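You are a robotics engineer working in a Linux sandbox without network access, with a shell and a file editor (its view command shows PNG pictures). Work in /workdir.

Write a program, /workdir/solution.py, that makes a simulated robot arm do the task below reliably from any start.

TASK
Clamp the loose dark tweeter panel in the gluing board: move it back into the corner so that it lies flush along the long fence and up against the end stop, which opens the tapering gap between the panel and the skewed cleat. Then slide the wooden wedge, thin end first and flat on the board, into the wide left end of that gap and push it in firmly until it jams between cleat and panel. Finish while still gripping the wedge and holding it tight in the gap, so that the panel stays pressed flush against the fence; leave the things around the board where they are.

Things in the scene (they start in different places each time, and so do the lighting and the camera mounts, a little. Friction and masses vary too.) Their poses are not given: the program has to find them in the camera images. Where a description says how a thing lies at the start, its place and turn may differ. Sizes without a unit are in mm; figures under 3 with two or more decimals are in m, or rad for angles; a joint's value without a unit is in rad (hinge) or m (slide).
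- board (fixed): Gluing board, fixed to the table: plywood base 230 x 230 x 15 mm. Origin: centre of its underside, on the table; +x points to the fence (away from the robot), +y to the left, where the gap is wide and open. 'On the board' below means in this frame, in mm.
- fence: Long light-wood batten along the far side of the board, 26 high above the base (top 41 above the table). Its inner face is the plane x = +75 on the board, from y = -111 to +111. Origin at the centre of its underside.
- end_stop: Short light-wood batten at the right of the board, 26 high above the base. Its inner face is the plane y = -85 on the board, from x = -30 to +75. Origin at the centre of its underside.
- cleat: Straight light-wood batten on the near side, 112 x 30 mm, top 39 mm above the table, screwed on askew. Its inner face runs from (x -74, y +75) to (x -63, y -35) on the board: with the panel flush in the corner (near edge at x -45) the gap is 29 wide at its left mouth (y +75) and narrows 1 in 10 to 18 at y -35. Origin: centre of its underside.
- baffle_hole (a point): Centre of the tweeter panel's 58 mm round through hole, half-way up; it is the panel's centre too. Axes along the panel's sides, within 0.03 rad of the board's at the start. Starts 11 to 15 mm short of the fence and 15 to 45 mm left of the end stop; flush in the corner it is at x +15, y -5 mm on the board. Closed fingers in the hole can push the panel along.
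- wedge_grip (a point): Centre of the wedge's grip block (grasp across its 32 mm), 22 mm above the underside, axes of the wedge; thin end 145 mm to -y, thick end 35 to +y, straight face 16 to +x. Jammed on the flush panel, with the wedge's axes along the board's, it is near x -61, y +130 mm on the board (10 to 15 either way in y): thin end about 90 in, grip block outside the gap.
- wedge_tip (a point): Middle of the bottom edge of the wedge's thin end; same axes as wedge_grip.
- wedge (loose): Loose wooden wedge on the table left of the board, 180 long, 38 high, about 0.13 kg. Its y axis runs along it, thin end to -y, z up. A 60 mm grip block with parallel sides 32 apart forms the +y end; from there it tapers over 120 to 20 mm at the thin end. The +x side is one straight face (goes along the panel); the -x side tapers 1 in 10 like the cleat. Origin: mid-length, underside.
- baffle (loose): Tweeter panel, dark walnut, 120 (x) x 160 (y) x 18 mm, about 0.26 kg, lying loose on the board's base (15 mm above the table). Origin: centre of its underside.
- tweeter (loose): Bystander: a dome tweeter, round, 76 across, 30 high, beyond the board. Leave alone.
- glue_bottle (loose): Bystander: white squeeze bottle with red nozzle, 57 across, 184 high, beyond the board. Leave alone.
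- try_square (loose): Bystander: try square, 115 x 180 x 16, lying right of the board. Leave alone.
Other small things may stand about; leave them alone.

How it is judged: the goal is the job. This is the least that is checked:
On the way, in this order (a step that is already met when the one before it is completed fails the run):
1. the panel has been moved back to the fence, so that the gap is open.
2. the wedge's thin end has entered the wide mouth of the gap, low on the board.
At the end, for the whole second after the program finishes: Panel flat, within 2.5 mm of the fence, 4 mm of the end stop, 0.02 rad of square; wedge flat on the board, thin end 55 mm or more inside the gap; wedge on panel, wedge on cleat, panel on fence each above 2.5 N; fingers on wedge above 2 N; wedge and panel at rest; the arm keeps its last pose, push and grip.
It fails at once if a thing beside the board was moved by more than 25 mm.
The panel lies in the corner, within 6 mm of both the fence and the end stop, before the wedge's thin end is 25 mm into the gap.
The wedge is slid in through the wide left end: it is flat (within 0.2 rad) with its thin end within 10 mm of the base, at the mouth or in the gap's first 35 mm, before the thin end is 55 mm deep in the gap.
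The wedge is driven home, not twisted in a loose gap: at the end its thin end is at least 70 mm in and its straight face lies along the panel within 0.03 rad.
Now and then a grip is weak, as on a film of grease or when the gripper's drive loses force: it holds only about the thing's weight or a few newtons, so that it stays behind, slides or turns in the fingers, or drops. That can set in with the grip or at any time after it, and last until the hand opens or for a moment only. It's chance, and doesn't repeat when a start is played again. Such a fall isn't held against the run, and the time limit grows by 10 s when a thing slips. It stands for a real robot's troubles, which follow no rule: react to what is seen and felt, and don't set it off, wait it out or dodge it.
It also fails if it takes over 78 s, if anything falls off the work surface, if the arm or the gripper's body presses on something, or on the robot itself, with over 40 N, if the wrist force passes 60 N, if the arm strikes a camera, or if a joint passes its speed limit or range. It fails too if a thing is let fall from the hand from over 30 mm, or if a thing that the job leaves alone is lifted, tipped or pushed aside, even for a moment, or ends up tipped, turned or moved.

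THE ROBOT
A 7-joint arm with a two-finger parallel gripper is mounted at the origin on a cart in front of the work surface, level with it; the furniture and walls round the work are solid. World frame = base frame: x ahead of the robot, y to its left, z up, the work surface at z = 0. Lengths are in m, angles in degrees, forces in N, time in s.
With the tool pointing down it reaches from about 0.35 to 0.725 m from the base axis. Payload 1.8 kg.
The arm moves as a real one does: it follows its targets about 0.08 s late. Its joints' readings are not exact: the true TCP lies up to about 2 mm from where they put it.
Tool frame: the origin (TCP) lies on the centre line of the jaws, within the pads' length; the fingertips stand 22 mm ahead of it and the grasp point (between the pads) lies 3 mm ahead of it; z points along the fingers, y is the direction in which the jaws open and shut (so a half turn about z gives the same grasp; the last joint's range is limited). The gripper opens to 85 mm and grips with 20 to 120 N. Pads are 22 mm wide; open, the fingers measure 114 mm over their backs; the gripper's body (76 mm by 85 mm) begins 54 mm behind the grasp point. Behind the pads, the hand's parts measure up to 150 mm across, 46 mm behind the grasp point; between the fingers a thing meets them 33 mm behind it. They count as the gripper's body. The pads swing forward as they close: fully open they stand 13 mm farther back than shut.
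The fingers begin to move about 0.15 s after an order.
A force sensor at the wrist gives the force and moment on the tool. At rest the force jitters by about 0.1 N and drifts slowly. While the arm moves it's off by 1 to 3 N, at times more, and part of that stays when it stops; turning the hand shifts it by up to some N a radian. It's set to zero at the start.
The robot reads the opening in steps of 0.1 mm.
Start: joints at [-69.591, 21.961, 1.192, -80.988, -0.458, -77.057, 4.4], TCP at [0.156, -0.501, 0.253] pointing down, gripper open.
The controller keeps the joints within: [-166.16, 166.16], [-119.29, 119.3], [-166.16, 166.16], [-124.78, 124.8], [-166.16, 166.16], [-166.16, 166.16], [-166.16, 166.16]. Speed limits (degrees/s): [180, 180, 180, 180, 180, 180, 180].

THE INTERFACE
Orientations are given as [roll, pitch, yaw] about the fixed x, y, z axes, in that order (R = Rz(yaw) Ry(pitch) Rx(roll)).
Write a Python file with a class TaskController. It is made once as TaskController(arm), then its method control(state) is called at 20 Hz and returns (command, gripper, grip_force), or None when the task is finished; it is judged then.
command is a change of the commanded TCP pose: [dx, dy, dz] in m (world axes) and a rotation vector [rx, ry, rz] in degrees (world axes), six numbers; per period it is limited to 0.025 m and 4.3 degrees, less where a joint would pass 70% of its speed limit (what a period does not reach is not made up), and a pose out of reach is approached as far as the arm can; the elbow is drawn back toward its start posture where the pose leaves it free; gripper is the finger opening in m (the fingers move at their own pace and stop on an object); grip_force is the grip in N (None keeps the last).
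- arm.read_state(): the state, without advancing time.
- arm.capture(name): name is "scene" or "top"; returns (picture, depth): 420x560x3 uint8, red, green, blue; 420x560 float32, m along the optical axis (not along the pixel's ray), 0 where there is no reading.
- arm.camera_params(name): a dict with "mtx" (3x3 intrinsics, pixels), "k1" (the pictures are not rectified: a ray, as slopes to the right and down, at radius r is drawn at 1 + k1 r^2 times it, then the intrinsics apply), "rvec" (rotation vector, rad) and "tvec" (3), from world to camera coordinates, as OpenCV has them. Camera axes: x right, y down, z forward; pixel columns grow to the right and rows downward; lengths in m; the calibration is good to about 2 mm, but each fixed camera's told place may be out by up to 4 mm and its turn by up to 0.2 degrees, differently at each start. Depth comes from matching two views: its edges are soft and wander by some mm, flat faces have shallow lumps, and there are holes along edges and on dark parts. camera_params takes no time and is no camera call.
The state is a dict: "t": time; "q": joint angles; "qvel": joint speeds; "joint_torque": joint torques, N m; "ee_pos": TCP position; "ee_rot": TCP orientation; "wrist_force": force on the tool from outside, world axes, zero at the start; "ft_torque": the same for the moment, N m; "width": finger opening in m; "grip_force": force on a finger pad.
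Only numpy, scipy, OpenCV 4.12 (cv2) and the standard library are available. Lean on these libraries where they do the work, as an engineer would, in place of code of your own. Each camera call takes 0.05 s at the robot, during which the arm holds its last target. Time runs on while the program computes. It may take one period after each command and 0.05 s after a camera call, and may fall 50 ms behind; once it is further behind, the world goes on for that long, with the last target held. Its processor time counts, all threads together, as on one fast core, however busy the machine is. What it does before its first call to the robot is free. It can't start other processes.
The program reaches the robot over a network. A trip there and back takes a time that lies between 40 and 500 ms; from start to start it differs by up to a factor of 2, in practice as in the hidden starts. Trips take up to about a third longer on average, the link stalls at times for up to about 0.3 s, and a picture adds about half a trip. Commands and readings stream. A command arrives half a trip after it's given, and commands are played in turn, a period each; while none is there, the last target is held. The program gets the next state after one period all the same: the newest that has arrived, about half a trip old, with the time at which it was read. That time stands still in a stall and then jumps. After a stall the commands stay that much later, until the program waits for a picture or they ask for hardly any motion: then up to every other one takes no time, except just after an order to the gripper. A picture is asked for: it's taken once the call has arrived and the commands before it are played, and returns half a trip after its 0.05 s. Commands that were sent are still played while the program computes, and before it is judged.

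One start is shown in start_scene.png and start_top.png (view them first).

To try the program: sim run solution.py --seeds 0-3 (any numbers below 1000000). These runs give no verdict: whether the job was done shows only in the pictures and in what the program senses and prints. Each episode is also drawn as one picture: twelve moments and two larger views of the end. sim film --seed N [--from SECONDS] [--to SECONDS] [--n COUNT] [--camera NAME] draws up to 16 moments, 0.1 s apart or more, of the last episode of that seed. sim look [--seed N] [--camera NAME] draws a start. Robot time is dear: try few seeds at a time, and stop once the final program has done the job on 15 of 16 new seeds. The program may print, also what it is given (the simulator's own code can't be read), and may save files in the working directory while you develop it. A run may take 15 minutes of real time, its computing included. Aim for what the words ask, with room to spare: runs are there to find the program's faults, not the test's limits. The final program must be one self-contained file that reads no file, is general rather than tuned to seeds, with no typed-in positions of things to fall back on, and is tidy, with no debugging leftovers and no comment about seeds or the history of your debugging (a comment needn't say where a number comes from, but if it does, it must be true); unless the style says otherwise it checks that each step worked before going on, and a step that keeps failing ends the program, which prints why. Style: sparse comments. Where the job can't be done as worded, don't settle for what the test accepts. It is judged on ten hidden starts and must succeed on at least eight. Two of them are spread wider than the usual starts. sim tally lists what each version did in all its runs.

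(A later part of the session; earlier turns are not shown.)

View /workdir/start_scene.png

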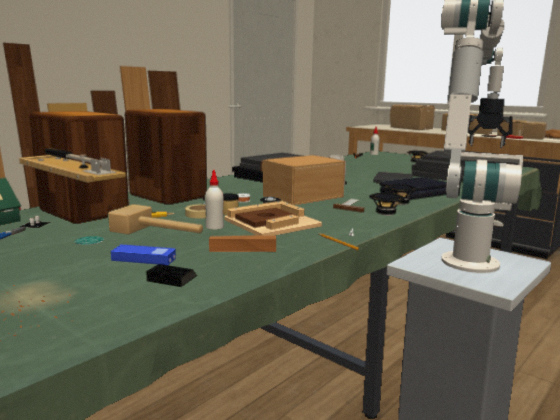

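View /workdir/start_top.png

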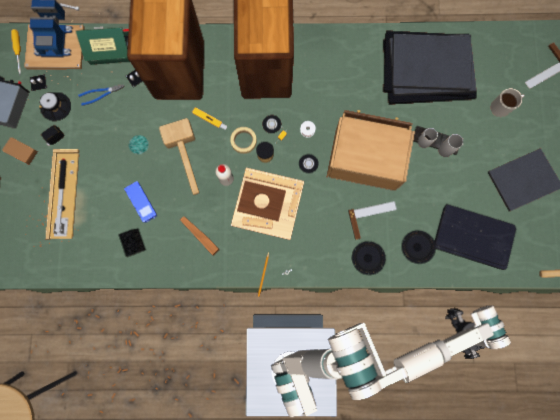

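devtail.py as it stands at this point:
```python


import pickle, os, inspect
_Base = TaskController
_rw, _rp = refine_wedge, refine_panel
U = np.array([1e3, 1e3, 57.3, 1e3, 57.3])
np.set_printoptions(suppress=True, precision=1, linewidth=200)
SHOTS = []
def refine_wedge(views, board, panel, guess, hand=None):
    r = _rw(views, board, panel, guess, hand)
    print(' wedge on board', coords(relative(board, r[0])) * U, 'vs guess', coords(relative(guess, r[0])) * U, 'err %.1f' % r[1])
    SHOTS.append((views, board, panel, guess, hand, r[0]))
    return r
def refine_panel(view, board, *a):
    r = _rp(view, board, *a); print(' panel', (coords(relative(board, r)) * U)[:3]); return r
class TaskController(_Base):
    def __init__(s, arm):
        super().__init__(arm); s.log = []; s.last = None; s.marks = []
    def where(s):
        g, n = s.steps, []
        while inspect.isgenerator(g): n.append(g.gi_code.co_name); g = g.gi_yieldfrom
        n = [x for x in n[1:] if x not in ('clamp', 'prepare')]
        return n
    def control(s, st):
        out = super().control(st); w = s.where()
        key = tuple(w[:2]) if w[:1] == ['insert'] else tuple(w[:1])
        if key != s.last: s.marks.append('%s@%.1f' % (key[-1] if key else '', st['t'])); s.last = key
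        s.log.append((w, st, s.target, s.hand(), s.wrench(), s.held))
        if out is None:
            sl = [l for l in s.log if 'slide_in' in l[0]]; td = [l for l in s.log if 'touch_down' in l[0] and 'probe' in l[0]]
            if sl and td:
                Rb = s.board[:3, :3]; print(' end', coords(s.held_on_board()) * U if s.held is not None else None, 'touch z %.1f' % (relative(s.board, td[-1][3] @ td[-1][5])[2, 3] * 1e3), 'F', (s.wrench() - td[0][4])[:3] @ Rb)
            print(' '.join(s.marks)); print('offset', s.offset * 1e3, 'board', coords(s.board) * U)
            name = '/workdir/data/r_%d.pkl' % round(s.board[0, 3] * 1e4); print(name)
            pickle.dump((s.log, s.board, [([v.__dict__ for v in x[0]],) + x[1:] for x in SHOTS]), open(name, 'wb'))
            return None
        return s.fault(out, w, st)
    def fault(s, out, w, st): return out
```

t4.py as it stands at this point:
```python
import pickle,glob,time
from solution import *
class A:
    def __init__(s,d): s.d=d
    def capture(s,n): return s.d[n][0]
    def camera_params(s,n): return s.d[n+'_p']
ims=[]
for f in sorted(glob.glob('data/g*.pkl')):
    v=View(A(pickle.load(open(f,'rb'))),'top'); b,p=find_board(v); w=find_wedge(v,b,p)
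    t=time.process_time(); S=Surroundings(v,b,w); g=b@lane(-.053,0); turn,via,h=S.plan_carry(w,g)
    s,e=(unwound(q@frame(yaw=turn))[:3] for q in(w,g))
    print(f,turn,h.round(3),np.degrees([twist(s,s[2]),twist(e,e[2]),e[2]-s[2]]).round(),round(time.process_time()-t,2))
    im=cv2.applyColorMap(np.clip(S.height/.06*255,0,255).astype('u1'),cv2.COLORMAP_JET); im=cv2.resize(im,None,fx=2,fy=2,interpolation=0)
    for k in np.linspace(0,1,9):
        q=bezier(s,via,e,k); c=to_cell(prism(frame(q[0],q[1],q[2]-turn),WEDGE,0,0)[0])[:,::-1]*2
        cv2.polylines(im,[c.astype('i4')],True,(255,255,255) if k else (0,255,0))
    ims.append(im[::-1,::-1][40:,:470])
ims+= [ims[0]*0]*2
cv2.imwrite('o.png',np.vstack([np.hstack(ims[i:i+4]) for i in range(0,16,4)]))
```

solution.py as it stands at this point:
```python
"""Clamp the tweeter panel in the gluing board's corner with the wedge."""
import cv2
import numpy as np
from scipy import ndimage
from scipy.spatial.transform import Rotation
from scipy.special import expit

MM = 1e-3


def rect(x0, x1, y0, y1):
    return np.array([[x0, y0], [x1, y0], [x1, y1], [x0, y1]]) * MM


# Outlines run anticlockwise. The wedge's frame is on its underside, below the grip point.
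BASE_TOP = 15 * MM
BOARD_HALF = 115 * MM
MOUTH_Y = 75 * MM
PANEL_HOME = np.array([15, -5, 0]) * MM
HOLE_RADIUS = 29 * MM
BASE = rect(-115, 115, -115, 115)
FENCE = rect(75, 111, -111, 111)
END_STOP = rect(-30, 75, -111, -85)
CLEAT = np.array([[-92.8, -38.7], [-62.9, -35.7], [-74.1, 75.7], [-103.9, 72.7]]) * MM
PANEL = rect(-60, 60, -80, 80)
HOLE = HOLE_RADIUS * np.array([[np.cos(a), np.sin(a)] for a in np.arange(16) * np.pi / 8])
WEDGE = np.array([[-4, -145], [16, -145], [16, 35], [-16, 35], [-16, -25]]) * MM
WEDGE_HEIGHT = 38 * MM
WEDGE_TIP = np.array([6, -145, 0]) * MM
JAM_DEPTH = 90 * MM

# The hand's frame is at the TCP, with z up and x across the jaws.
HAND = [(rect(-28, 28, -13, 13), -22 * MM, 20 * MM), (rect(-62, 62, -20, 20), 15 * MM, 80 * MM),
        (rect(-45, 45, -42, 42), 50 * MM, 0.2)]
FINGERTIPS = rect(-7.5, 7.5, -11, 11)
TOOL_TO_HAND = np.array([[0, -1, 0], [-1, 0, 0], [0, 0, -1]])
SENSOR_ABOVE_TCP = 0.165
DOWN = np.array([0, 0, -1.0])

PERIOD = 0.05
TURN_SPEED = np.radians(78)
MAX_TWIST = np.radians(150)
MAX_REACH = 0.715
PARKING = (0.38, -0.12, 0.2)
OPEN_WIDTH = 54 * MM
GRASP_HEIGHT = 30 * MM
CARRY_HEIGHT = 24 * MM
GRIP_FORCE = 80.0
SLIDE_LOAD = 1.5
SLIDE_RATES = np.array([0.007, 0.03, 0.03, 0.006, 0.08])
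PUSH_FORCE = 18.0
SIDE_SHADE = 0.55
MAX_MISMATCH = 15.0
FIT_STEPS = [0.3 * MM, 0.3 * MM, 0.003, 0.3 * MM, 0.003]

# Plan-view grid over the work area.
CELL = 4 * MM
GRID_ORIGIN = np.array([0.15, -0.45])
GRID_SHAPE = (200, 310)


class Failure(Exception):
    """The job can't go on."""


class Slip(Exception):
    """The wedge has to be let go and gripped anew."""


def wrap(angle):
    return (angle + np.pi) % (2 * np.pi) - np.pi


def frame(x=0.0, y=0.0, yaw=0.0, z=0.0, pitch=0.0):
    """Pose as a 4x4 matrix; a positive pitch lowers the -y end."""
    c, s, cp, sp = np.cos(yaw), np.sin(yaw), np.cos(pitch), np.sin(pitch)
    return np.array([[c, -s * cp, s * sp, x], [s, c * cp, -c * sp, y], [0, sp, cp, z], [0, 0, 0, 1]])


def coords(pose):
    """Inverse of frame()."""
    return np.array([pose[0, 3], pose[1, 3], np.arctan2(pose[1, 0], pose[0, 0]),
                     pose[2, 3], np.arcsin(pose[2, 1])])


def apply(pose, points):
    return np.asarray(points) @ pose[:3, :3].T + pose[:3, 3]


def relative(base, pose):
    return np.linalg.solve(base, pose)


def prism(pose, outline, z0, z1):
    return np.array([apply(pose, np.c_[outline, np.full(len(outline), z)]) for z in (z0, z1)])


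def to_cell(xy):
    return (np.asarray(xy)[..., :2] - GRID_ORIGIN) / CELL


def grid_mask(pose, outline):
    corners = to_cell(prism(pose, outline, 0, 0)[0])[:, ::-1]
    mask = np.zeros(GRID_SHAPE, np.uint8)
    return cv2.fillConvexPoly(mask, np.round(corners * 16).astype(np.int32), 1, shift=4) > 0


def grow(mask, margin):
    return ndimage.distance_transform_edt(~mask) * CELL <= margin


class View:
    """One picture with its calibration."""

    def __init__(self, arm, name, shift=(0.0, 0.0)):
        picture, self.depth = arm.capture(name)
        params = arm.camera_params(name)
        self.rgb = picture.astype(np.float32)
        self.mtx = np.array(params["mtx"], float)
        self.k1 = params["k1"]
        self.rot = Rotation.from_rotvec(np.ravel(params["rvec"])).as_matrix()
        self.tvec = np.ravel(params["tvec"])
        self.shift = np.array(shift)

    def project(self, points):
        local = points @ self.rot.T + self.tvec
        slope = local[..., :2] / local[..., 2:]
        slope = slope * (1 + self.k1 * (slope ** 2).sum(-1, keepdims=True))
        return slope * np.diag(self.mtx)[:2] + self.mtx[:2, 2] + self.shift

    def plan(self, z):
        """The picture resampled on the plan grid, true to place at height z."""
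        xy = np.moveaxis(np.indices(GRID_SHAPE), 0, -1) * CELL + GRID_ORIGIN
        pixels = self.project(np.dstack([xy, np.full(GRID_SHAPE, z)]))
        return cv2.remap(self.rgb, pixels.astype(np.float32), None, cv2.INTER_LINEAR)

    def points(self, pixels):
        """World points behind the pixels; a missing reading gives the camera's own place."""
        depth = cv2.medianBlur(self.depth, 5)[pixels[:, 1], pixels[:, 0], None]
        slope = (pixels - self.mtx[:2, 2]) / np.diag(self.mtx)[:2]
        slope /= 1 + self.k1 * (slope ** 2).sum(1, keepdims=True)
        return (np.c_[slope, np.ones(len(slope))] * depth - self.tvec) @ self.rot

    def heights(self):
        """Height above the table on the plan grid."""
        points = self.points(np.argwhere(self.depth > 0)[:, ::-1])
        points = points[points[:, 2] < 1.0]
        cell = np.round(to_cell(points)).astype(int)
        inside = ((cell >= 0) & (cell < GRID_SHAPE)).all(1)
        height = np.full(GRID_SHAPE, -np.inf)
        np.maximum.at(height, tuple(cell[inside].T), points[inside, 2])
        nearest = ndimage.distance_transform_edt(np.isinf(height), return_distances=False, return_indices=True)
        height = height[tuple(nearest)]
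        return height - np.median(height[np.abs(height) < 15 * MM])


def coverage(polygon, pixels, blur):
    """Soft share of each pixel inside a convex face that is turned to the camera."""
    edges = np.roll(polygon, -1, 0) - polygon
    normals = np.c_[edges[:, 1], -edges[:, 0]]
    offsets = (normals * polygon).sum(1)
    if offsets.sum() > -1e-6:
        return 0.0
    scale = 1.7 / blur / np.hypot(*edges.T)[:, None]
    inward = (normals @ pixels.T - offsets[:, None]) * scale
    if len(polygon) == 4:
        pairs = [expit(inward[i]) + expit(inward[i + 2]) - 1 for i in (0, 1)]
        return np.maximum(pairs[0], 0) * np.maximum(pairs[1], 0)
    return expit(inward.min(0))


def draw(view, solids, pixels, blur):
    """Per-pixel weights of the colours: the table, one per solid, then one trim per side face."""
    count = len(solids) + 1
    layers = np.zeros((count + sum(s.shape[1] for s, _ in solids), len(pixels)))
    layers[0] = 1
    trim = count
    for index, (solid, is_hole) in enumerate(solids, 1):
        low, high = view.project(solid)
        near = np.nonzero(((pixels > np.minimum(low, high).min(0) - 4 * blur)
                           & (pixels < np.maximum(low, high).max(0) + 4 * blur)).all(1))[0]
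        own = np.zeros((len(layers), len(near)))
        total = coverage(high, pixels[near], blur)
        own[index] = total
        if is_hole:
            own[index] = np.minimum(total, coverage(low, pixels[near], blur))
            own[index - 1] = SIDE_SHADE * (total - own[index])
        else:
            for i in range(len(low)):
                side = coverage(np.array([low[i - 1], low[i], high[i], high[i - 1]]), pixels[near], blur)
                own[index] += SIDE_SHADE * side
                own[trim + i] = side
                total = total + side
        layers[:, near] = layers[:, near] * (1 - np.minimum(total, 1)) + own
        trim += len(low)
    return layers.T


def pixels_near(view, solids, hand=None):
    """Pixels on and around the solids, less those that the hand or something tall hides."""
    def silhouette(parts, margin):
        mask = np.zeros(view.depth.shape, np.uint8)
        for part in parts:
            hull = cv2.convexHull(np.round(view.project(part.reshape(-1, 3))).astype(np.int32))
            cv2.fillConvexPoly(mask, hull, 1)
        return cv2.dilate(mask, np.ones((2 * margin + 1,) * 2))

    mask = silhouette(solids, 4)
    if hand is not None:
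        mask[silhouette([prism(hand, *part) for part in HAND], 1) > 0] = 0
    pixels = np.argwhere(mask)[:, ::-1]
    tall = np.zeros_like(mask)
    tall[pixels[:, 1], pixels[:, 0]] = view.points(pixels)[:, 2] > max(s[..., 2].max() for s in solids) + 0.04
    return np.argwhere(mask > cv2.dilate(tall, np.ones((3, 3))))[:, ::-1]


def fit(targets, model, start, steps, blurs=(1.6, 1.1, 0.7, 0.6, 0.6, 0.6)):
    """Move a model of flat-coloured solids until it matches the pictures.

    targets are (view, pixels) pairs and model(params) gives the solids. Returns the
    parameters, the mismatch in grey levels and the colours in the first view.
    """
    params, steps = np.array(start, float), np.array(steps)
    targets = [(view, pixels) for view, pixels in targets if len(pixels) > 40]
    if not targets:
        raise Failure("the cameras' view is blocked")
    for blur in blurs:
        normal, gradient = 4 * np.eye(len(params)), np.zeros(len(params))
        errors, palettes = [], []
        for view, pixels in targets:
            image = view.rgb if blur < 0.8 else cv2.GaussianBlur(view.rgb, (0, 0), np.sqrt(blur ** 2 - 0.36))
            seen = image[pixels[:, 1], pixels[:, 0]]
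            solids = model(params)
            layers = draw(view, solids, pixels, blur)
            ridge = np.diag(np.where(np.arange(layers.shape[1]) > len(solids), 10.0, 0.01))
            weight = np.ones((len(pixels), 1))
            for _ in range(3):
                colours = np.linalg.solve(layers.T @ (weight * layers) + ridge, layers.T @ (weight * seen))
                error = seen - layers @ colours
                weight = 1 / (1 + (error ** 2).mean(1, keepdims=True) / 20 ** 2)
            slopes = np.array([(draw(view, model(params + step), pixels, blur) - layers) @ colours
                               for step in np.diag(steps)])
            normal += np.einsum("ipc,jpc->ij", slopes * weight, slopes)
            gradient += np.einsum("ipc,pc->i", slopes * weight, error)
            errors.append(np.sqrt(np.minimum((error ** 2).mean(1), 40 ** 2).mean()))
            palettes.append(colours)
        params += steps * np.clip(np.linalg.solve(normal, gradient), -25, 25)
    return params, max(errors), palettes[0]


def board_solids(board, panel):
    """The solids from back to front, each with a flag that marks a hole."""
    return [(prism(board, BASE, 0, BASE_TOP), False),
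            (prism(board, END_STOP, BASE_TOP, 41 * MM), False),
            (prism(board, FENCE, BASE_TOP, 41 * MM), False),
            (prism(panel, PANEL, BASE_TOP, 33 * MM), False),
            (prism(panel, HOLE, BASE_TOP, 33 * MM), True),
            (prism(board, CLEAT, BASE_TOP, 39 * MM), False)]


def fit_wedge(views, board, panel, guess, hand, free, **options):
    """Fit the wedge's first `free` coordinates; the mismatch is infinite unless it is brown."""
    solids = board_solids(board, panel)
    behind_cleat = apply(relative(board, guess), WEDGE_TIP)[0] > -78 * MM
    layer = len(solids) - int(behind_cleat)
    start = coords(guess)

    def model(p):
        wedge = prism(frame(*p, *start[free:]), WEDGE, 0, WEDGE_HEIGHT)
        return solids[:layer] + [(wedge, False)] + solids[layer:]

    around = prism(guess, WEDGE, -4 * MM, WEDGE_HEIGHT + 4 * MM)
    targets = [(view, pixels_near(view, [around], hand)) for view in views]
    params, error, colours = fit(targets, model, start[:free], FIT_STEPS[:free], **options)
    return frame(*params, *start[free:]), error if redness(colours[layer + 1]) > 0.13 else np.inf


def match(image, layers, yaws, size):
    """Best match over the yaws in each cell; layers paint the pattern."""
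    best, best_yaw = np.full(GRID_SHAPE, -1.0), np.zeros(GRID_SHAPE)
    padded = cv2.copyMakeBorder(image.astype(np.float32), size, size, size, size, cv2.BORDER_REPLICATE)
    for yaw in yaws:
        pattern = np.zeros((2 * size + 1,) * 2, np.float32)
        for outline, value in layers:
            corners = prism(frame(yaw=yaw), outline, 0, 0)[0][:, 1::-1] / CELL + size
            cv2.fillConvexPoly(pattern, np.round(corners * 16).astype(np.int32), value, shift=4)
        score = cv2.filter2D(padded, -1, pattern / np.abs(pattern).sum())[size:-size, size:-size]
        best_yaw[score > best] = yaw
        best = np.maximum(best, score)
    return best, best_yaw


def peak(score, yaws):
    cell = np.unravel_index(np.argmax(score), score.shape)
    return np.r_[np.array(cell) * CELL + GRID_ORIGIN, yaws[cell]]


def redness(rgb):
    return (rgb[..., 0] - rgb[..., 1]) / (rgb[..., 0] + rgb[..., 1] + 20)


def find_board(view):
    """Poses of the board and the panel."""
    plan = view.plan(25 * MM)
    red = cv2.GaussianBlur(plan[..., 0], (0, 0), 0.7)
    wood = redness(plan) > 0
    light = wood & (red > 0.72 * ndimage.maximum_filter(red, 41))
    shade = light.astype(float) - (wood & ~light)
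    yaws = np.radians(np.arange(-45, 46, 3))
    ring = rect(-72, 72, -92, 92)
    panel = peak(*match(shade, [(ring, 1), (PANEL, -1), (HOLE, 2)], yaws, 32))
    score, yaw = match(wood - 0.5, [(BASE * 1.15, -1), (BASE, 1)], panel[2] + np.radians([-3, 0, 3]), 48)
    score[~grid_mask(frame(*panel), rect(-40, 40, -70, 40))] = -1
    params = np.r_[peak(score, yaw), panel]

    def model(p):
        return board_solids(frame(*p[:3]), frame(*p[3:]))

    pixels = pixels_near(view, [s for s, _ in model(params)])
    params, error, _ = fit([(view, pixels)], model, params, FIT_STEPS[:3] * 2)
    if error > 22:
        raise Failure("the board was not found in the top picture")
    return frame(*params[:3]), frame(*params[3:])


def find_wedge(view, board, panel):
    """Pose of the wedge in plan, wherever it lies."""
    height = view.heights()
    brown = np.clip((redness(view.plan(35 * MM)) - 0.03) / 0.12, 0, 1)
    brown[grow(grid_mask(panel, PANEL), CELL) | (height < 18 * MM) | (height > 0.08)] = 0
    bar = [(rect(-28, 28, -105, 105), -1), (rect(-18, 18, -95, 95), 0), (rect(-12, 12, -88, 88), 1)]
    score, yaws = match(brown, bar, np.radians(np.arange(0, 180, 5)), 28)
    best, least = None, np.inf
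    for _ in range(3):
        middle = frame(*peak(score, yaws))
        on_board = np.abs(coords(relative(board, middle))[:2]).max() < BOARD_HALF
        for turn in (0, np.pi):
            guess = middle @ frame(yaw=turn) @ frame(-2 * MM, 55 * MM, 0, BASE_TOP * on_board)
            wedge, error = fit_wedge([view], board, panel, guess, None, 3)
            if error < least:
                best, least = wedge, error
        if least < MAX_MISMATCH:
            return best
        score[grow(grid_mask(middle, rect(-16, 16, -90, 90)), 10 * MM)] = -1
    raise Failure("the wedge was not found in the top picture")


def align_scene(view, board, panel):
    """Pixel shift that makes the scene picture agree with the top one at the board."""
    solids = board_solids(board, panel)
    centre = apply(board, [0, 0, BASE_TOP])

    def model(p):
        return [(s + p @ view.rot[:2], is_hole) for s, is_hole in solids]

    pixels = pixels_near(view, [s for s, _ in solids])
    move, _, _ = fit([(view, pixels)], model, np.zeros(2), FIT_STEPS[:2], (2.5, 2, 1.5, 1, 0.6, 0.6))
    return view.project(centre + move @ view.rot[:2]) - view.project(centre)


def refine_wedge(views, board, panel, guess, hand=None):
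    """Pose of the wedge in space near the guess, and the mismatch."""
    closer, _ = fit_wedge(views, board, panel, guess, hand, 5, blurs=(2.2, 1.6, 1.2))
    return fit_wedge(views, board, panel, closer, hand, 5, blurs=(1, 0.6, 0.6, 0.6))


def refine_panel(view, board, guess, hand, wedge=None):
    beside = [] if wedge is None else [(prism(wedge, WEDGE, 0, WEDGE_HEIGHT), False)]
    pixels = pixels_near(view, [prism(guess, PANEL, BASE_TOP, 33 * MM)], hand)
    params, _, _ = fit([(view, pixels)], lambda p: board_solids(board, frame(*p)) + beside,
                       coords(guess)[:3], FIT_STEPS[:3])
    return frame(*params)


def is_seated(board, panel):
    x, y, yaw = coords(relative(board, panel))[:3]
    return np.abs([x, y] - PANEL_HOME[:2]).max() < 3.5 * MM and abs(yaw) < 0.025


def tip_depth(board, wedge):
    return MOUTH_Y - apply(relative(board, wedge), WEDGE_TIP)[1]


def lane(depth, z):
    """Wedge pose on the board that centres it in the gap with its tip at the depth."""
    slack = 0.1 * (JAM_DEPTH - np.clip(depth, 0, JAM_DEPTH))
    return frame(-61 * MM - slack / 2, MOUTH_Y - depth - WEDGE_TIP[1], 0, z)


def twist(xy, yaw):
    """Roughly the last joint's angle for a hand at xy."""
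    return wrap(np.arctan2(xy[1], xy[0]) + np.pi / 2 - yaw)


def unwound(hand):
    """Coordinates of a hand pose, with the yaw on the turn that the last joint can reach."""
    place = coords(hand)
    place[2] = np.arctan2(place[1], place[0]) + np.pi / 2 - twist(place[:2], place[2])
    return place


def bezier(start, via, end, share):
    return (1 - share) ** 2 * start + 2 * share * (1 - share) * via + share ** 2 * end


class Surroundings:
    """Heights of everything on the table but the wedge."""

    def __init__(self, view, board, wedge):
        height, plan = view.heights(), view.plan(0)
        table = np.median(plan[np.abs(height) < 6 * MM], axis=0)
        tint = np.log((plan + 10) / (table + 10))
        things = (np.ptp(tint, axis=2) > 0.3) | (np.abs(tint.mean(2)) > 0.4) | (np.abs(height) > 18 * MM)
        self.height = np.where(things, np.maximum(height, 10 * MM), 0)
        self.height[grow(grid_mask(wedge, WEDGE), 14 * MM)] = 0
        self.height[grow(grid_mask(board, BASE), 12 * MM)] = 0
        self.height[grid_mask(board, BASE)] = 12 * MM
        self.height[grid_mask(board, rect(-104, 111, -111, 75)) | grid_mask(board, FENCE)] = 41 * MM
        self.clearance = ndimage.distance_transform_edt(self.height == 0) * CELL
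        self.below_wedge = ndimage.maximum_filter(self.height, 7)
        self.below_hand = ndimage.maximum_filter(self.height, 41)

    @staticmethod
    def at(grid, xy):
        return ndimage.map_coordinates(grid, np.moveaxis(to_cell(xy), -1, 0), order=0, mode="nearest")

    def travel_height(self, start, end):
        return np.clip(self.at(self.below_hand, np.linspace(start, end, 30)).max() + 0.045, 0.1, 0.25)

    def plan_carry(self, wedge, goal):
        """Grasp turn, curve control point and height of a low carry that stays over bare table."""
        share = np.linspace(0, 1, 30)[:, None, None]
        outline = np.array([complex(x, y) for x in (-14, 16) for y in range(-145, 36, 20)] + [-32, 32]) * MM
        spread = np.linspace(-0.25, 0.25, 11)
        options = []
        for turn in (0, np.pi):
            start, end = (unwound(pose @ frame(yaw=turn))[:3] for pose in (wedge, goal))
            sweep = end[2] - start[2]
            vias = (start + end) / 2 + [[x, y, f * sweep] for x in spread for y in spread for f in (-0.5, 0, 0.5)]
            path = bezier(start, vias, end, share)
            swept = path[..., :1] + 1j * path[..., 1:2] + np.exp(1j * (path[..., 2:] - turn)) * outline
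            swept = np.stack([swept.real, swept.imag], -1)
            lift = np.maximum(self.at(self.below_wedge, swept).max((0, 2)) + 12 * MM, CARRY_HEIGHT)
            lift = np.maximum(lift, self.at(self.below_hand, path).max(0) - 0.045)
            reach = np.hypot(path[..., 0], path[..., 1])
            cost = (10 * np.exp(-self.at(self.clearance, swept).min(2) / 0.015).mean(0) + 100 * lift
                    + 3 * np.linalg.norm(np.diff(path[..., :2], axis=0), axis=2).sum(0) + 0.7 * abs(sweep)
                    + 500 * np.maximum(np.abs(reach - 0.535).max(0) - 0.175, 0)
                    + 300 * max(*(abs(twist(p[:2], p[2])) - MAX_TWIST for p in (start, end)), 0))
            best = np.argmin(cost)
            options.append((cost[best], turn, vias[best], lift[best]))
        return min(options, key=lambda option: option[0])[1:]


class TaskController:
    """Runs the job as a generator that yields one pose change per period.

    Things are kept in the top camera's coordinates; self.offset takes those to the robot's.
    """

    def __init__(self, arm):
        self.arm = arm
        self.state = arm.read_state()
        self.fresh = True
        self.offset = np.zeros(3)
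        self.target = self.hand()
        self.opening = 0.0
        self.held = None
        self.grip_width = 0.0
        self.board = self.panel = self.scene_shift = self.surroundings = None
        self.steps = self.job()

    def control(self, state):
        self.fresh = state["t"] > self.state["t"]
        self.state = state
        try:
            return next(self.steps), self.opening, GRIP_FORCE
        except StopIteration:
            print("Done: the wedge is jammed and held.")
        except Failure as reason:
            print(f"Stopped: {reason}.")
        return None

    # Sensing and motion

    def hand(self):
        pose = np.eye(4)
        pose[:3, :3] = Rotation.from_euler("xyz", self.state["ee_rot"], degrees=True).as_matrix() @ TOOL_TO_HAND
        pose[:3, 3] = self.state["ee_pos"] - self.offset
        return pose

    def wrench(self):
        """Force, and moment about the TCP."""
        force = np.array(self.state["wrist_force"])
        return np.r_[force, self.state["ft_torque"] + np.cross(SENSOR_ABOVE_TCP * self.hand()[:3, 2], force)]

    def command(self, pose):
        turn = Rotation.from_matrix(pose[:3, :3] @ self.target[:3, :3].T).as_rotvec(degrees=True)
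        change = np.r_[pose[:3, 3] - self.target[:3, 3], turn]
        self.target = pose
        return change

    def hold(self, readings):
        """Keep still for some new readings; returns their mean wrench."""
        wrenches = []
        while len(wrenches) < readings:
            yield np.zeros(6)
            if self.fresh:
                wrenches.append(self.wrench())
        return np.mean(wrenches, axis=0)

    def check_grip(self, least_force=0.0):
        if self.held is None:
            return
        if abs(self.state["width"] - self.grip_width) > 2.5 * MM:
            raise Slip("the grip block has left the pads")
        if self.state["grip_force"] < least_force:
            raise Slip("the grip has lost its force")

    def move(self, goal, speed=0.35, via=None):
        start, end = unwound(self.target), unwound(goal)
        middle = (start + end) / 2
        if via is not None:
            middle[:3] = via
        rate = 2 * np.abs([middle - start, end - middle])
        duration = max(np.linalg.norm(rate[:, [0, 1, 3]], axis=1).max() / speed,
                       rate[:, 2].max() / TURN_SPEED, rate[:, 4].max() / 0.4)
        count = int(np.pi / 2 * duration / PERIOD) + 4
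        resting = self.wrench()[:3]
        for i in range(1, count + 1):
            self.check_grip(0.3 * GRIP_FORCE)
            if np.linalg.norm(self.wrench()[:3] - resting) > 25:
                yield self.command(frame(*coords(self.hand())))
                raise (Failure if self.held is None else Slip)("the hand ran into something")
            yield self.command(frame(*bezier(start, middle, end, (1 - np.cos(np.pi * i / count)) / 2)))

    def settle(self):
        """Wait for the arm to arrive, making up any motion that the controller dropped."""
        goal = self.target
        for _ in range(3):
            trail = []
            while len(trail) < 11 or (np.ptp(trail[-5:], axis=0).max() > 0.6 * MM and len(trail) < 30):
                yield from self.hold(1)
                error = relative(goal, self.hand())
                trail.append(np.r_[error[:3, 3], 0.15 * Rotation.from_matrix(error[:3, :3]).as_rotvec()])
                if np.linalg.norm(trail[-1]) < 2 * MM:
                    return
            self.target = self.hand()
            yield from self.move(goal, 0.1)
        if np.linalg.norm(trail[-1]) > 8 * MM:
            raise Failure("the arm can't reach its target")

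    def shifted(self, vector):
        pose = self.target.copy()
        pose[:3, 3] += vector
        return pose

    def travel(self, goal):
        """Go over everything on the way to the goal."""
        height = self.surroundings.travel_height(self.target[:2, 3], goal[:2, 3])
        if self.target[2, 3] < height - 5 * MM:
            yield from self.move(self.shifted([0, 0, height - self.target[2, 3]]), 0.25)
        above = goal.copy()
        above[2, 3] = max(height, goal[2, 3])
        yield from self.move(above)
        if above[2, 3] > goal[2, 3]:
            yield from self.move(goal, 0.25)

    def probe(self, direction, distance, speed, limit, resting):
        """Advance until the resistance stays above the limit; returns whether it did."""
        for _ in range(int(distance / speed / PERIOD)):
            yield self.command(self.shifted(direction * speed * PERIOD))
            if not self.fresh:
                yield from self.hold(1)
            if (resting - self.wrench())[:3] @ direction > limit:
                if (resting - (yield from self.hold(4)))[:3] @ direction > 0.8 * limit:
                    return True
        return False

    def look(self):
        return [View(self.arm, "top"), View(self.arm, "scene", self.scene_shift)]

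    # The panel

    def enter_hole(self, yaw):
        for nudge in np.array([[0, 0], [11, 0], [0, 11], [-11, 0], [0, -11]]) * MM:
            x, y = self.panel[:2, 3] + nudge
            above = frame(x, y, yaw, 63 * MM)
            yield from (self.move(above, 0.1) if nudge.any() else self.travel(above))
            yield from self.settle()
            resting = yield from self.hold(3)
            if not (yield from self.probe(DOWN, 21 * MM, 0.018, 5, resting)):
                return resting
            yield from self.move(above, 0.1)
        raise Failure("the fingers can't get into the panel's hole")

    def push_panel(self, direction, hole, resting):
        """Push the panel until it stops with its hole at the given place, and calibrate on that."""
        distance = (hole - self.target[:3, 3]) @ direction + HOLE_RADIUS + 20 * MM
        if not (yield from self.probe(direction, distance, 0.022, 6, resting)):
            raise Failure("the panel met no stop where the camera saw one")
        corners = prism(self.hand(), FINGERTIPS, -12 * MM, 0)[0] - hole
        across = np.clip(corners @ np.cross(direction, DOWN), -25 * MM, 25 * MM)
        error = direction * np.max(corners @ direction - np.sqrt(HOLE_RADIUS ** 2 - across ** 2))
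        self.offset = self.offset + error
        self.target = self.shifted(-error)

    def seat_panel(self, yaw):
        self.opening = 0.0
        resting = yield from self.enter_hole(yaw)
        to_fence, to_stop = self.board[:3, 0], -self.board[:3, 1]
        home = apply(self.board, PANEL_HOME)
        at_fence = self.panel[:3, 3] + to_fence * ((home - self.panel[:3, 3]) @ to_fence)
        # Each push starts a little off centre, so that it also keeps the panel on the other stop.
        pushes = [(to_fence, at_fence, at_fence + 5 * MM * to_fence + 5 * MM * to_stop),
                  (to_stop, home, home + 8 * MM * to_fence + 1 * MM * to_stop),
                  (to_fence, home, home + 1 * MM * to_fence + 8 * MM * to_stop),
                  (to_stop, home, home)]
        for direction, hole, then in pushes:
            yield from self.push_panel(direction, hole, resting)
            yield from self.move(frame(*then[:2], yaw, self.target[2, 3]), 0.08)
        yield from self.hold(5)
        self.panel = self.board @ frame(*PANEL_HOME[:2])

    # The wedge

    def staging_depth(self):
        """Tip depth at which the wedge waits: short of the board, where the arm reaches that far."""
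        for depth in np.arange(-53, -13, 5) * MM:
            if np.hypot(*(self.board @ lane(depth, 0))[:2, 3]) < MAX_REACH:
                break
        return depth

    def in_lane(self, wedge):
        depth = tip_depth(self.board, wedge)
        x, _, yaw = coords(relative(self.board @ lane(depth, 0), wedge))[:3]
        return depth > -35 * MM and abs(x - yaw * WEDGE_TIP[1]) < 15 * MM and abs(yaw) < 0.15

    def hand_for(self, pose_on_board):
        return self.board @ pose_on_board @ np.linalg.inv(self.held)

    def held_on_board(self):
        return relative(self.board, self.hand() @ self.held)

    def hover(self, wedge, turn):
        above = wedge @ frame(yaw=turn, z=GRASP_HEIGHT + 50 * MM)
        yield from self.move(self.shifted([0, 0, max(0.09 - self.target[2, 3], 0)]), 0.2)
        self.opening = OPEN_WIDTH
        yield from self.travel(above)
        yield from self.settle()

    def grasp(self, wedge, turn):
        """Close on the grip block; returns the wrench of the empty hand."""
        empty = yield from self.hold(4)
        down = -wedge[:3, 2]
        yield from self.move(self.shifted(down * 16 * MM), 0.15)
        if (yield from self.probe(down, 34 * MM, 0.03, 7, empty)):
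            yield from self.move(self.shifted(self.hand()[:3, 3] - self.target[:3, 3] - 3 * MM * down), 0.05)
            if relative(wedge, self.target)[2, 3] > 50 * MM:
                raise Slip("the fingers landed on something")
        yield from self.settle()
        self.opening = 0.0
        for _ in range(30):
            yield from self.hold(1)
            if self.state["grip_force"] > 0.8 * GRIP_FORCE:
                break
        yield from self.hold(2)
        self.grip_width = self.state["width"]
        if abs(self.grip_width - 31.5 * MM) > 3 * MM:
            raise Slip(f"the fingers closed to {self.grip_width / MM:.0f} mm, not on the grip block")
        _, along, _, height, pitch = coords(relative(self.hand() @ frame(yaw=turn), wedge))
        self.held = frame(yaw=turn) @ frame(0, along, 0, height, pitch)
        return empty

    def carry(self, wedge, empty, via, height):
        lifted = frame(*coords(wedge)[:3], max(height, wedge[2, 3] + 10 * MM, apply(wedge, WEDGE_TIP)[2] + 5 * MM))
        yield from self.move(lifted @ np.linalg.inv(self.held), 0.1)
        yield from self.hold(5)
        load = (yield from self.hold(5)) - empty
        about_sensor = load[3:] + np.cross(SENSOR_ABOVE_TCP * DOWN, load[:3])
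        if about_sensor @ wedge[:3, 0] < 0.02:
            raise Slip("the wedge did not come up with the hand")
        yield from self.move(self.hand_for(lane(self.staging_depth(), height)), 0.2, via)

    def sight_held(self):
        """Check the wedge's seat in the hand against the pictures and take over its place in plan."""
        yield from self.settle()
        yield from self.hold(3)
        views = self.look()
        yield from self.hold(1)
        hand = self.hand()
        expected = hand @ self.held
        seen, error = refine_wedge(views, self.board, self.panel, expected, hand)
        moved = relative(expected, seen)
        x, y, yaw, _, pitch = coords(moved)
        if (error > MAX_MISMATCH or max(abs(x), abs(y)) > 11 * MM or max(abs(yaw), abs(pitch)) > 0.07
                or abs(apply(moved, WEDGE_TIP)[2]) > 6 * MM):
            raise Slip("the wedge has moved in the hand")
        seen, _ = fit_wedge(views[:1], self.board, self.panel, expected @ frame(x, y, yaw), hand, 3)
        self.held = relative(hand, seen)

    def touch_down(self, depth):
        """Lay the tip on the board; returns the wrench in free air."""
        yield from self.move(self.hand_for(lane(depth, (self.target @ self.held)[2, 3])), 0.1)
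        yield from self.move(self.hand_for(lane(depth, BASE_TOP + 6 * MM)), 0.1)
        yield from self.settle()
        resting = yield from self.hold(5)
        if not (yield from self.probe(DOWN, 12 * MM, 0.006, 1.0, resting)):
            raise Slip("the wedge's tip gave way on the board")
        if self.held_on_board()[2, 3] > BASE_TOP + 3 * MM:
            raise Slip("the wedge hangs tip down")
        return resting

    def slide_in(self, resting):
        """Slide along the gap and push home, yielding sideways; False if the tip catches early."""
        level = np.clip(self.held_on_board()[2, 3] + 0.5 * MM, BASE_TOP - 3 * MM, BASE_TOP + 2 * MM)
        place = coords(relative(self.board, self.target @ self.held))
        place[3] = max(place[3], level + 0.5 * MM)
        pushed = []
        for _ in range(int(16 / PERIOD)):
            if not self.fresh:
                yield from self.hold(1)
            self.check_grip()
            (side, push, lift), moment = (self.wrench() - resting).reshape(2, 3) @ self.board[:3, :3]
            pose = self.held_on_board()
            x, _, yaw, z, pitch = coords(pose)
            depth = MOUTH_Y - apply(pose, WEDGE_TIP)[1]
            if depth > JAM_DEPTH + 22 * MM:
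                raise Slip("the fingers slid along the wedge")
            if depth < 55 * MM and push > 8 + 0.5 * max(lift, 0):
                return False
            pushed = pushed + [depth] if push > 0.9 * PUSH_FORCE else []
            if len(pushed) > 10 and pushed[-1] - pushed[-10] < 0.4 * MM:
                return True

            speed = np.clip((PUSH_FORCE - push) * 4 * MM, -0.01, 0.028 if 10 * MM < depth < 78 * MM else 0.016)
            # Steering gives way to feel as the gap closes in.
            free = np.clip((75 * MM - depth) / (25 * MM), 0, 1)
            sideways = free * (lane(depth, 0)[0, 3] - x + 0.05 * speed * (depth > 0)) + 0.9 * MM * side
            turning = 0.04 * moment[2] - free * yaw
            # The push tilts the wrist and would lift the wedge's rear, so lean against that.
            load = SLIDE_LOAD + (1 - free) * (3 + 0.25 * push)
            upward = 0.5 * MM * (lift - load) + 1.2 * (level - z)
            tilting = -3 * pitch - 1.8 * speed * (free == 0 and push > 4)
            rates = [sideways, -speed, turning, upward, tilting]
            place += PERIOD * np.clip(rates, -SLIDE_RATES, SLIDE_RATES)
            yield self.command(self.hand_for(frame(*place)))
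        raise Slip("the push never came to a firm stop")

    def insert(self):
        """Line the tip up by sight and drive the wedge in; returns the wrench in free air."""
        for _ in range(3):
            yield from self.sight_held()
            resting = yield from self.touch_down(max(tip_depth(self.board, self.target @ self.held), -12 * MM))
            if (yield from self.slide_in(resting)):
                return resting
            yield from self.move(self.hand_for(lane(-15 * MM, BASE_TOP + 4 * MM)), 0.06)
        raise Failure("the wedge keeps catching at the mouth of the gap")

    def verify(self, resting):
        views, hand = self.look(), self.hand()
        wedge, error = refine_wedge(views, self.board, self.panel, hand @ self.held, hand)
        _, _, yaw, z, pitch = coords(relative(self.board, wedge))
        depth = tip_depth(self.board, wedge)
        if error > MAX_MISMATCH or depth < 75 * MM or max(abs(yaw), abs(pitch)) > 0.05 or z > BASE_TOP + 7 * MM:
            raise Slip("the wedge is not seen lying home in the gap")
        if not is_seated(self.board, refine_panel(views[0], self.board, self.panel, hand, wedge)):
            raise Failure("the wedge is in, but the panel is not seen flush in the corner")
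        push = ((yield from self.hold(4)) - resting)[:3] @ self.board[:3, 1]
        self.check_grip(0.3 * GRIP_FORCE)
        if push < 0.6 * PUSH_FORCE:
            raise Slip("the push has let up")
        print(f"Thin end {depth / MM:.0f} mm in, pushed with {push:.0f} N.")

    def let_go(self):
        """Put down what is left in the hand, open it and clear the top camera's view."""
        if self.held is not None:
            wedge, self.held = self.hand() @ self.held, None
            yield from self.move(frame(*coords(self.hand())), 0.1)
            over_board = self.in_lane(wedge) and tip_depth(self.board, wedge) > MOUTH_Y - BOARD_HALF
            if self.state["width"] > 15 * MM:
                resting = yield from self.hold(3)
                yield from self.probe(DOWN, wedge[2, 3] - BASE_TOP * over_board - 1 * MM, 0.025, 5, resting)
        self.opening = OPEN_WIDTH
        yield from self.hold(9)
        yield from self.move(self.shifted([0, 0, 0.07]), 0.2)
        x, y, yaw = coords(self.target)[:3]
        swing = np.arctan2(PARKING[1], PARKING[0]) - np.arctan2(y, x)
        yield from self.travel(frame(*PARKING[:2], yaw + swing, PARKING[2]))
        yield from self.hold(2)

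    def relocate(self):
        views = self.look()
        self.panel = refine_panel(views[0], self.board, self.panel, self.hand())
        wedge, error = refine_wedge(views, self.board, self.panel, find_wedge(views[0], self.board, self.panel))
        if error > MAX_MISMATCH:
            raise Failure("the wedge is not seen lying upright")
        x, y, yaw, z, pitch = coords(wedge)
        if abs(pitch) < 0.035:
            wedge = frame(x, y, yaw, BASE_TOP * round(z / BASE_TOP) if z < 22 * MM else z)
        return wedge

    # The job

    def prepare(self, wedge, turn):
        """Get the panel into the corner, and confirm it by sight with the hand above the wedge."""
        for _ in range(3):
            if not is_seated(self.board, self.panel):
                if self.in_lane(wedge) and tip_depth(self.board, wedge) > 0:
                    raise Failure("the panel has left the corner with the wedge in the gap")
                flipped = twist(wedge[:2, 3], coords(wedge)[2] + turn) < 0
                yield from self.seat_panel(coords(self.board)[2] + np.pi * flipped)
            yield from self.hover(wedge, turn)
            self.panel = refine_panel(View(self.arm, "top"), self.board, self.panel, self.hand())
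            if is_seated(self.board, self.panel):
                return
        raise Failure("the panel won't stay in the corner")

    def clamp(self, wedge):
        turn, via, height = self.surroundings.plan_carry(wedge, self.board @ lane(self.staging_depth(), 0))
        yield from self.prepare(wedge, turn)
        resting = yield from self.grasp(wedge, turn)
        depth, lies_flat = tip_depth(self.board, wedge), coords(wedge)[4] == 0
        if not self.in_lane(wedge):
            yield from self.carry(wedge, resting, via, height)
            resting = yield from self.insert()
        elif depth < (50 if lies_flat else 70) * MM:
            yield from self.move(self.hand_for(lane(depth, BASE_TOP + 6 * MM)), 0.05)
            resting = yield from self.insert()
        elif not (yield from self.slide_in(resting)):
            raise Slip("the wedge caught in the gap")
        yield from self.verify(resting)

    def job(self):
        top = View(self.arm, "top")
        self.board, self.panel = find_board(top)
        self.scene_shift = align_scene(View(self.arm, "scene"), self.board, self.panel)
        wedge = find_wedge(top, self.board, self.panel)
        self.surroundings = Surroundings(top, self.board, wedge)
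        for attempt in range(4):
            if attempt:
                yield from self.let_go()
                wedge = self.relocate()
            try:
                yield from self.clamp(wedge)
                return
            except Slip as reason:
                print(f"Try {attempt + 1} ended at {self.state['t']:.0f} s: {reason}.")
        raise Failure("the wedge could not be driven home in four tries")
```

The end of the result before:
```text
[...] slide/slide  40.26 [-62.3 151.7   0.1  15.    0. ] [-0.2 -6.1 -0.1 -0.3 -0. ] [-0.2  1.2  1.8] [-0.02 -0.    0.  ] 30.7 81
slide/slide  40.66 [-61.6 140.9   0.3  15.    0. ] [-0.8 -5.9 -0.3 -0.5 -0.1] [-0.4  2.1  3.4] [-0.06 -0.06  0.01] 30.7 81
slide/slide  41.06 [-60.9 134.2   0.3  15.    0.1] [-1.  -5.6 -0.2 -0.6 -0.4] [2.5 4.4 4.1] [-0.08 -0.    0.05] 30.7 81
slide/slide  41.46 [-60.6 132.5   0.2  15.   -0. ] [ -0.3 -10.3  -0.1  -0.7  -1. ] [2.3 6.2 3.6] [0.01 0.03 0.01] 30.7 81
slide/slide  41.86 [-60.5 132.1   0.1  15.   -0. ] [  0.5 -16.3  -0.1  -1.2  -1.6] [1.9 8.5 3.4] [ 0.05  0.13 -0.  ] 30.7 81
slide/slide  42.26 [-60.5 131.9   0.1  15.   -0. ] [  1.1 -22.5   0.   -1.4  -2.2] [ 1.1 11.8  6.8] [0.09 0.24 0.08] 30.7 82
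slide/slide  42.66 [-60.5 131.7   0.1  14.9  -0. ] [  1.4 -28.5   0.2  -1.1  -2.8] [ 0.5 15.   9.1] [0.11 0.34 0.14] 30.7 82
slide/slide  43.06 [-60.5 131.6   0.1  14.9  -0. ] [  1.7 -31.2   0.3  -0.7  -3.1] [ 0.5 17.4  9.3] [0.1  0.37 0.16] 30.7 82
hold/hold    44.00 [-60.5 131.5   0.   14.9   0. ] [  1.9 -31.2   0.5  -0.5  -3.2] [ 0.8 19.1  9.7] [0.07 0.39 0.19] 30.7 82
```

```bash
cd /workdir; python3 - <<'E'
s=open('solution.py').read()
def R(a,b):
    global s
    assert a in s,a
    s=s.replace(a,b)
def cut(a,b): return s[s.index(a):s.index(b)]
R("return params, max(errors), palettes[0]","return params, errors[0], palettes[0]")
R("parameters, the mismatch in grey levels and the colours in the first view.","parameters, and for the first view the mismatch in grey levels and the colours.")
R("MAX_MISMATCH = 15.0","MAX_MISMATCH = 20.0")
R("    if error > 22:","    if error > MAX_MISMATCH:")
R("""        if least < MAX_MISMATCH:
            return best
        score[grow(grid_mask(middle, rect(-16, 16, -90, 90)), 10 * MM)] = -1
    raise Failure("the wedge was not found in the top picture")
""","""        if least < MAX_MISMATCH / 2:
            break
        score[grow(grid_mask(middle, rect(-16, 16, -90, 90)), 10 * MM)] = -1
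    if least > MAX_MISMATCH:
        raise Failure("the wedge was not found in the top picture")
    return best
""")
R(cut("def lane(","def twist"),'''def lane(depth, z, skew):
    """Wedge pose on the board, centred in the gap with its tip at the depth.

    The skew swings the rear aside; it fades out over the first 30 mm of the gap.
    """
    slack = 0.1 * (JAM_DEPTH - np.clip(depth, 0, JAM_DEPTH))
    yaw = skew * np.clip((30 * MM - depth) / (42 * MM), 0, 1)
    return frame(-55 * MM - slack / 2, MOUTH_Y - depth, yaw, z) @ frame(*-WEDGE_TIP[:2])


''')
R("""        self.below_hand =""","""        self.below_wedge[grow(grid_mask(wedge, WEDGE), 6 * MM)] = 0
        self.below_hand =""")
R('''    def plan_carry(''','''    def plan_entry(self, board):
        """Skew and waiting depth that keep the hand in reach and clear of things beside the lane."""
        rear = np.array([[x, y, 0] for x, y in [(32, -12), (32, 12), (16, 35), (0, 35)]]) * MM
        rear = np.r_[rear, rear * [-1, 1, 1]]

        def cost(option):
            skew, waiting = option
            poses = [board @ lane(depth, 0, skew) for depth in np.linspace(waiting, 30 * MM, 12)]
            clearance = self.at(self.clearance, np.array([apply(pose, rear) for pose in poses])).min()
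            reach = max(np.hypot(*pose[:2, 3]) for pose in poses)
            return (10 * np.exp(-clearance / 0.012) + 4 * abs(skew) + 40 * waiting
                    + 200 * max(reach - MAX_REACH, 0))

        return min(((skew, waiting * MM) for skew in np.radians(np.arange(-15, 16, 5))
                    for waiting in (-53, -33, -15)), key=cost)

    def plan_carry(''')
R("MAX_REACH = 0.715","MAX_REACH = 0.71")
R("np.abs(reach - 0.535).max(0) - 0.175, 0)","np.maximum(reach - MAX_REACH, MIN_REACH - reach).max(0), 0)")
R("MAX_REACH = 0.71","MIN_REACH, MAX_REACH = 0.36, 0.71")
R(cut("        rate = 2 * np.abs","    def settle"),'''
        def path(count):
            return bezier(start, middle, end, (1 - np.cos(np.linspace(0, np.pi, count + 1)))[:, None] / 2)

        rate = 20 * np.abs(np.diff(path(20), axis=0))
        duration = max(np.linalg.norm(rate[:, [0, 1, 3]], axis=1).max() / speed,
                       rate[:, 2].max() / TURN_SPEED, rate[:, 4].max() / 0.4)
        resting = self.wrench()[:3]
        for place in path(int(duration / PERIOD) + 4)[1:]:
            self.check_grip(0.3 * GRIP_FORCE)
            # Turning the hand shifts the force reading.
            if np.linalg.norm(self.wrench()[:3] - resting) > 20 + 4 * abs(place[2] - start[2]):
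                yield self.command(frame(*coords(self.hand())))
                raise (Failure if self.held is None else Slip)("the hand ran into something")
            yield self.command(frame(*place))

''')
R(cut("    def staging_depth","    def in_lane"),"")
R("self.board @ lane(depth, 0), wedge","self.board @ lane(depth, 0, self.skew), wedge")
R("""    def hand_for(self, pose_on_board):
        return self.board @ pose_on_board @ np.linalg.inv(self.held)
""","""    def hand_in_lane(self, depth, z):
        return self.board @ lane(depth, z, self.skew) @ np.linalg.inv(self.held)
""")
R("self.hand_for(lane(self.staging_depth(), height))","self.hand_in_lane(self.waiting_depth, height)")
R(cut("        yield from self.move(self.hand_for(lane(depth, (self.target","        return resting\n\n    def slide_in"),'''        height = (self.target @ self.held)[2, 3]
        yield from self.move(self.hand_in_lane(depth, height), 0.08)
        yield from self.settle()
        resting = yield from self.hold(5)
        if not ((yield from self.probe(DOWN, height - BASE_TOP - 4 * MM, 0.02, 3, resting))
                or (yield from self.probe(DOWN, 10 * MM, 0.006, 1, resting))):
            raise Slip("the wedge's tip gave way on the board")
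        if self.held_on_board()[2, 3] > BASE_TOP + 3 * MM:
            raise Slip("the wedge hangs tip down")
''')
R("""        place = coords(relative(self.board, self.target @ self.held))
        place[3] = max(place[3], level + 0.5 * MM)
""","""        aim = tip_depth(self.board, self.target @ self.held)
        trim = coords(relative(self.board, self.target @ self.held)) - coords(lane(aim, 0, self.skew))
        trim[3] = max(trim[3], level + 0.5 * MM)
""")
R("""            x, _, yaw, z, pitch = coords(pose)
            depth = MOUTH_Y - apply(pose, WEDGE_TIP)[1]
""","""            depth = MOUTH_Y - apply(pose, WEDGE_TIP)[1]
            x, _, yaw, z, pitch = coords(pose) - coords(lane(depth, level, self.skew))
""")
R("sideways = free * (lane(depth, 0)[0, 3] - x + 0.05 * speed * (depth > 0)) + 0.9 * MM * side","sideways = 0.9 * MM * side - free * x")
R("+ 1.2 * (level - z)","- 1.2 * z")
R("0.028 if 10 * MM < depth < 78 * MM","0.028 if 25 * MM < depth < 78 * MM")
R("""            rates = [sideways, -speed, turning, upward, tilting]
            place += PERIOD * np.clip(rates, -SLIDE_RATES, SLIDE_RATES)
            yield self.command(self.hand_for(frame(*place)))
""","""            trim += PERIOD * np.clip([sideways, 0, turning, upward, tilting], -TRIM_RATES, TRIM_RATES)
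            aim += PERIOD * speed
            place = frame(*(coords(lane(aim, 0, self.skew)) + trim))
            yield self.command(self.board @ place @ np.linalg.inv(self.held))
""")
R("SLIDE_RATES = np.array([0.007, 0.03,","TRIM_RATES = np.array([0.007, 0,")
R("self.hand_for(lane(-15 * MM, BASE_TOP + 4 * MM))","self.hand_in_lane(-15 * MM, BASE_TOP + 4 * MM)")
R("self.hand_for(lane(depth, BASE_TOP + 6 * MM))","self.hand_in_lane(depth, BASE_TOP + 6 * MM)")
R("self.board @ lane(self.staging_depth(), 0))","self.board @ lane(self.waiting_depth, 0, self.skew))")
R("        for attempt in range(4):","        self.skew, self.waiting_depth = self.surroundings.plan_entry(self.board)\n        for attempt in range(4):")
R("self.scene_shift = self.surroundings = None","self.scene_shift = self.surroundings = None\n        self.skew = self.waiting_depth = None")
R("max(abs(x), abs(y)) > 11 * MM","max(abs(x), abs(y)) > 13 * MM")
R("""                yield from self.probe(DOWN, wedge[2, 3] - BASE_TOP * over_board - 1 * MM, 0.025, 5, resting)
""","""                if (yield from self.probe(DOWN, wedge[2, 3] - BASE_TOP * over_board - 1 * MM, 0.02, 5, resting)):
                    yield from self.relax()
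""")
R("""            yield from self.move(frame(*coords(self.hand())), 0.1)
            over_board""","""            yield from self.relax()
            over_board""")
R('''    def shifted(self''','''    def relax(self):
        """Take the load off the arm by aiming at where it is."""
        for place in np.linspace(unwound(self.target), unwound(self.hand()), 6)[1:]:
            yield self.command(frame(*place))
        yield from self.hold(3)

    def shifted(self''')
R("""                yield self.command(frame(*coords(self.hand())))
""","""                yield from self.relax()
""")
R("""            yield from self.move(self.shifted(self.hand()[:3, 3] - self.target[:3, 3] - 3 * MM * down), 0.05)
""","""            yield from self.relax()
            yield from self.move(self.shifted(-3 * MM * down), 0.05)
""")
R("""                return resting
            yield from self.move(above, 0.1)""","""                return resting
            yield from self.relax()
            yield from self.move(above, 0.1)""")
R(cut("        wedge, error = refine_wedge(views, self.board, self.panel, find_wedge","    # The job"),'''        in_plan = find_wedge(views[0], self.board, self.panel)
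        wedge, error = refine_wedge(views, self.board, self.panel, in_plan)
        if error > MAX_MISMATCH:
            raise Failure("the wedge is not seen lying upright")
        z, pitch = coords(wedge)[3:]
        if abs(pitch) < 0.035 and z < BASE_TOP + 7 * MM:
            return frame(*coords(in_plan)[:3], BASE_TOP * (z > BASE_TOP / 2))
        return wedge

''')
open('solution.py','w').write(s)
d=open('devtail.py').read()
d=d.replace("'board', coords(s.board) * U)","'board', coords(s.board) * U, 'skew', np.degrees(s.skew), s.waiting_depth)")
open('devtail.py','w').write(d)
t=open('t4.py').read()
t=t.replace("g=b@lane(-.053,0);","sk,wd=S.plan_entry(b); g=b@lane(wd,0,sk); print(np.degrees(sk),wd,[np.round(S.plan_entry(frame(x,y,np.radians(a))),2).tolist() for x,y,a in ((.6252,.1005,-13.6),(.64,.15,-20),(.64,.12,0))]);")
open('t4.py','w').write(t)
E
python3 t4.py; cat solution.py devtail.py > dev.py; sim run dev.py --seeds 23 | grep -v drawn
```

```text
0.0 -0.053 [[0.26, -0.05], [0.26, -0.02], [0.0, -0.05]]
data/g00.pkl 3.141592653589793 0.024 [ -5. -44.  30.] 0.38
0.0 -0.053 [[0.26, -0.05], [0.26, -0.02], [0.0, -0.05]]
data/g01.pkl 0 0.024 [120. 132. -25.] 0.35
0.0 -0.053 [[0.26, -0.05], [0.26, -0.02], [0.0, -0.05]]
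data/g02.pkl 3.141592653589793 0.024 [ 80. -64. 154.] 0.32
0.0 -0.053 [[0.26, -0.05], [0.26, -0.02], [0.0, -0.05]]
data/g03.pkl 3.141592653589793 0.024 [-29. -65.  35.] 0.35
0.0 -0.053 [[0.26, -0.05], [0.26, -0.02], [0.0, -0.05]]
data/g04.pkl 0 0.024 [ 67. 114. -51.] 0.34
0.0 -0.053 [[0.26, -0.05], [0.26, -0.02], [0.0, -0.05]]
data/g05.pkl 3.141592653589793 0.024 [-50. -59.   2.] 0.32
0.0 -0.053 [[0.26, -0.05], [0.26, -0.02], [0.0, -0.05]]
data/g06.pkl 0 0.024 [   8.  120. -108.] 0.32
5.0 -0.053 [[0.26, -0.05], [0.26, -0.02], [0.0, -0.05]]
data/g07.pkl 3.141592653589793 0.024 [-53. -57.  -4.] 0.32
0.0 -0.053 [[0.26, -0.05], [0.26, -0.02], [0.0, -0.05]]
data/g08.pkl 0 0.024 [ 72. 121. -59.] 0.34
0.0 -0.053 [[0.26, -0.05], [0.26, -0.02], [0.0, -0.05]]
data/g09.pkl 0 0.024 [  -6.  132. -151.] 0.31
0.0 -0.053 [[0.26, -0.05], [0.26, -0.02], [0.0, -0.05]]
data/g10.pkl 0 0.024 [ -51.  121. -185.] 0.32
0.0 -0.053 [[0.26, -0.05], [0.26, -0.02], [0.0, -0.05]]
data/g11.pkl 0 0.024 [108. 132. -36.] 0.32
0.0 -0.053 [[0.26, -0.05], [0.26, -0.02], [0.0, -0.05]]
data/g12.pkl 0 0.024 [ 85. 114. -41.] 0.31
0.0 -0.053 [[0.26, -0.05], [0.26, -0.02], [0.0, -0.05]]
data/g13.pkl 3.141592653589793 0.024 [ 55. -43.  90.] 0.3
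seed 23: ran (44.63 s, 1.55 s of it while the program computed)
  peaks (forces smoothed over 0.04 s; joint_speed as a share of its limit): {'wrist_N': 24.06, 'joint_speed': 0.33}
  printed:
     panel [14.6 -5.6  0.1]
     wedge on board [-103.7  264.2   15.    50.6   -0.3] vs guess [-3.  -2.6  0.1  0.3 -0.4] err 4.7
     wedge on board [-60.  129.2  -0.4  15.4   0.2] vs guess [ 1.1 -1.9 -0.6  0.6  0.2] err 7.7
     panel [15.7 -5.5  0.3]
    Thin end 91 mm in, pushed with 19 N.
    Done: the wedge is jammed and held.
     end [-61.2 131.1   0.2  14.8   0.1] touch z 14.4 F [ 0.4 18.8  7.9]
    seat_panel@0.0 hover@18.6 grasp@22.7 carry@25.2 sight_held@29.9 touch_down@30.5 slide_in@34.6 verify@42.4 @43.3
    offset [-3.6  1.9  0. ] board [625.2 100.5 -13.6   0.    0. ] skew 14.999999999999998 -0.053
    /workdir/data/r_6252.pkl
1 run
```

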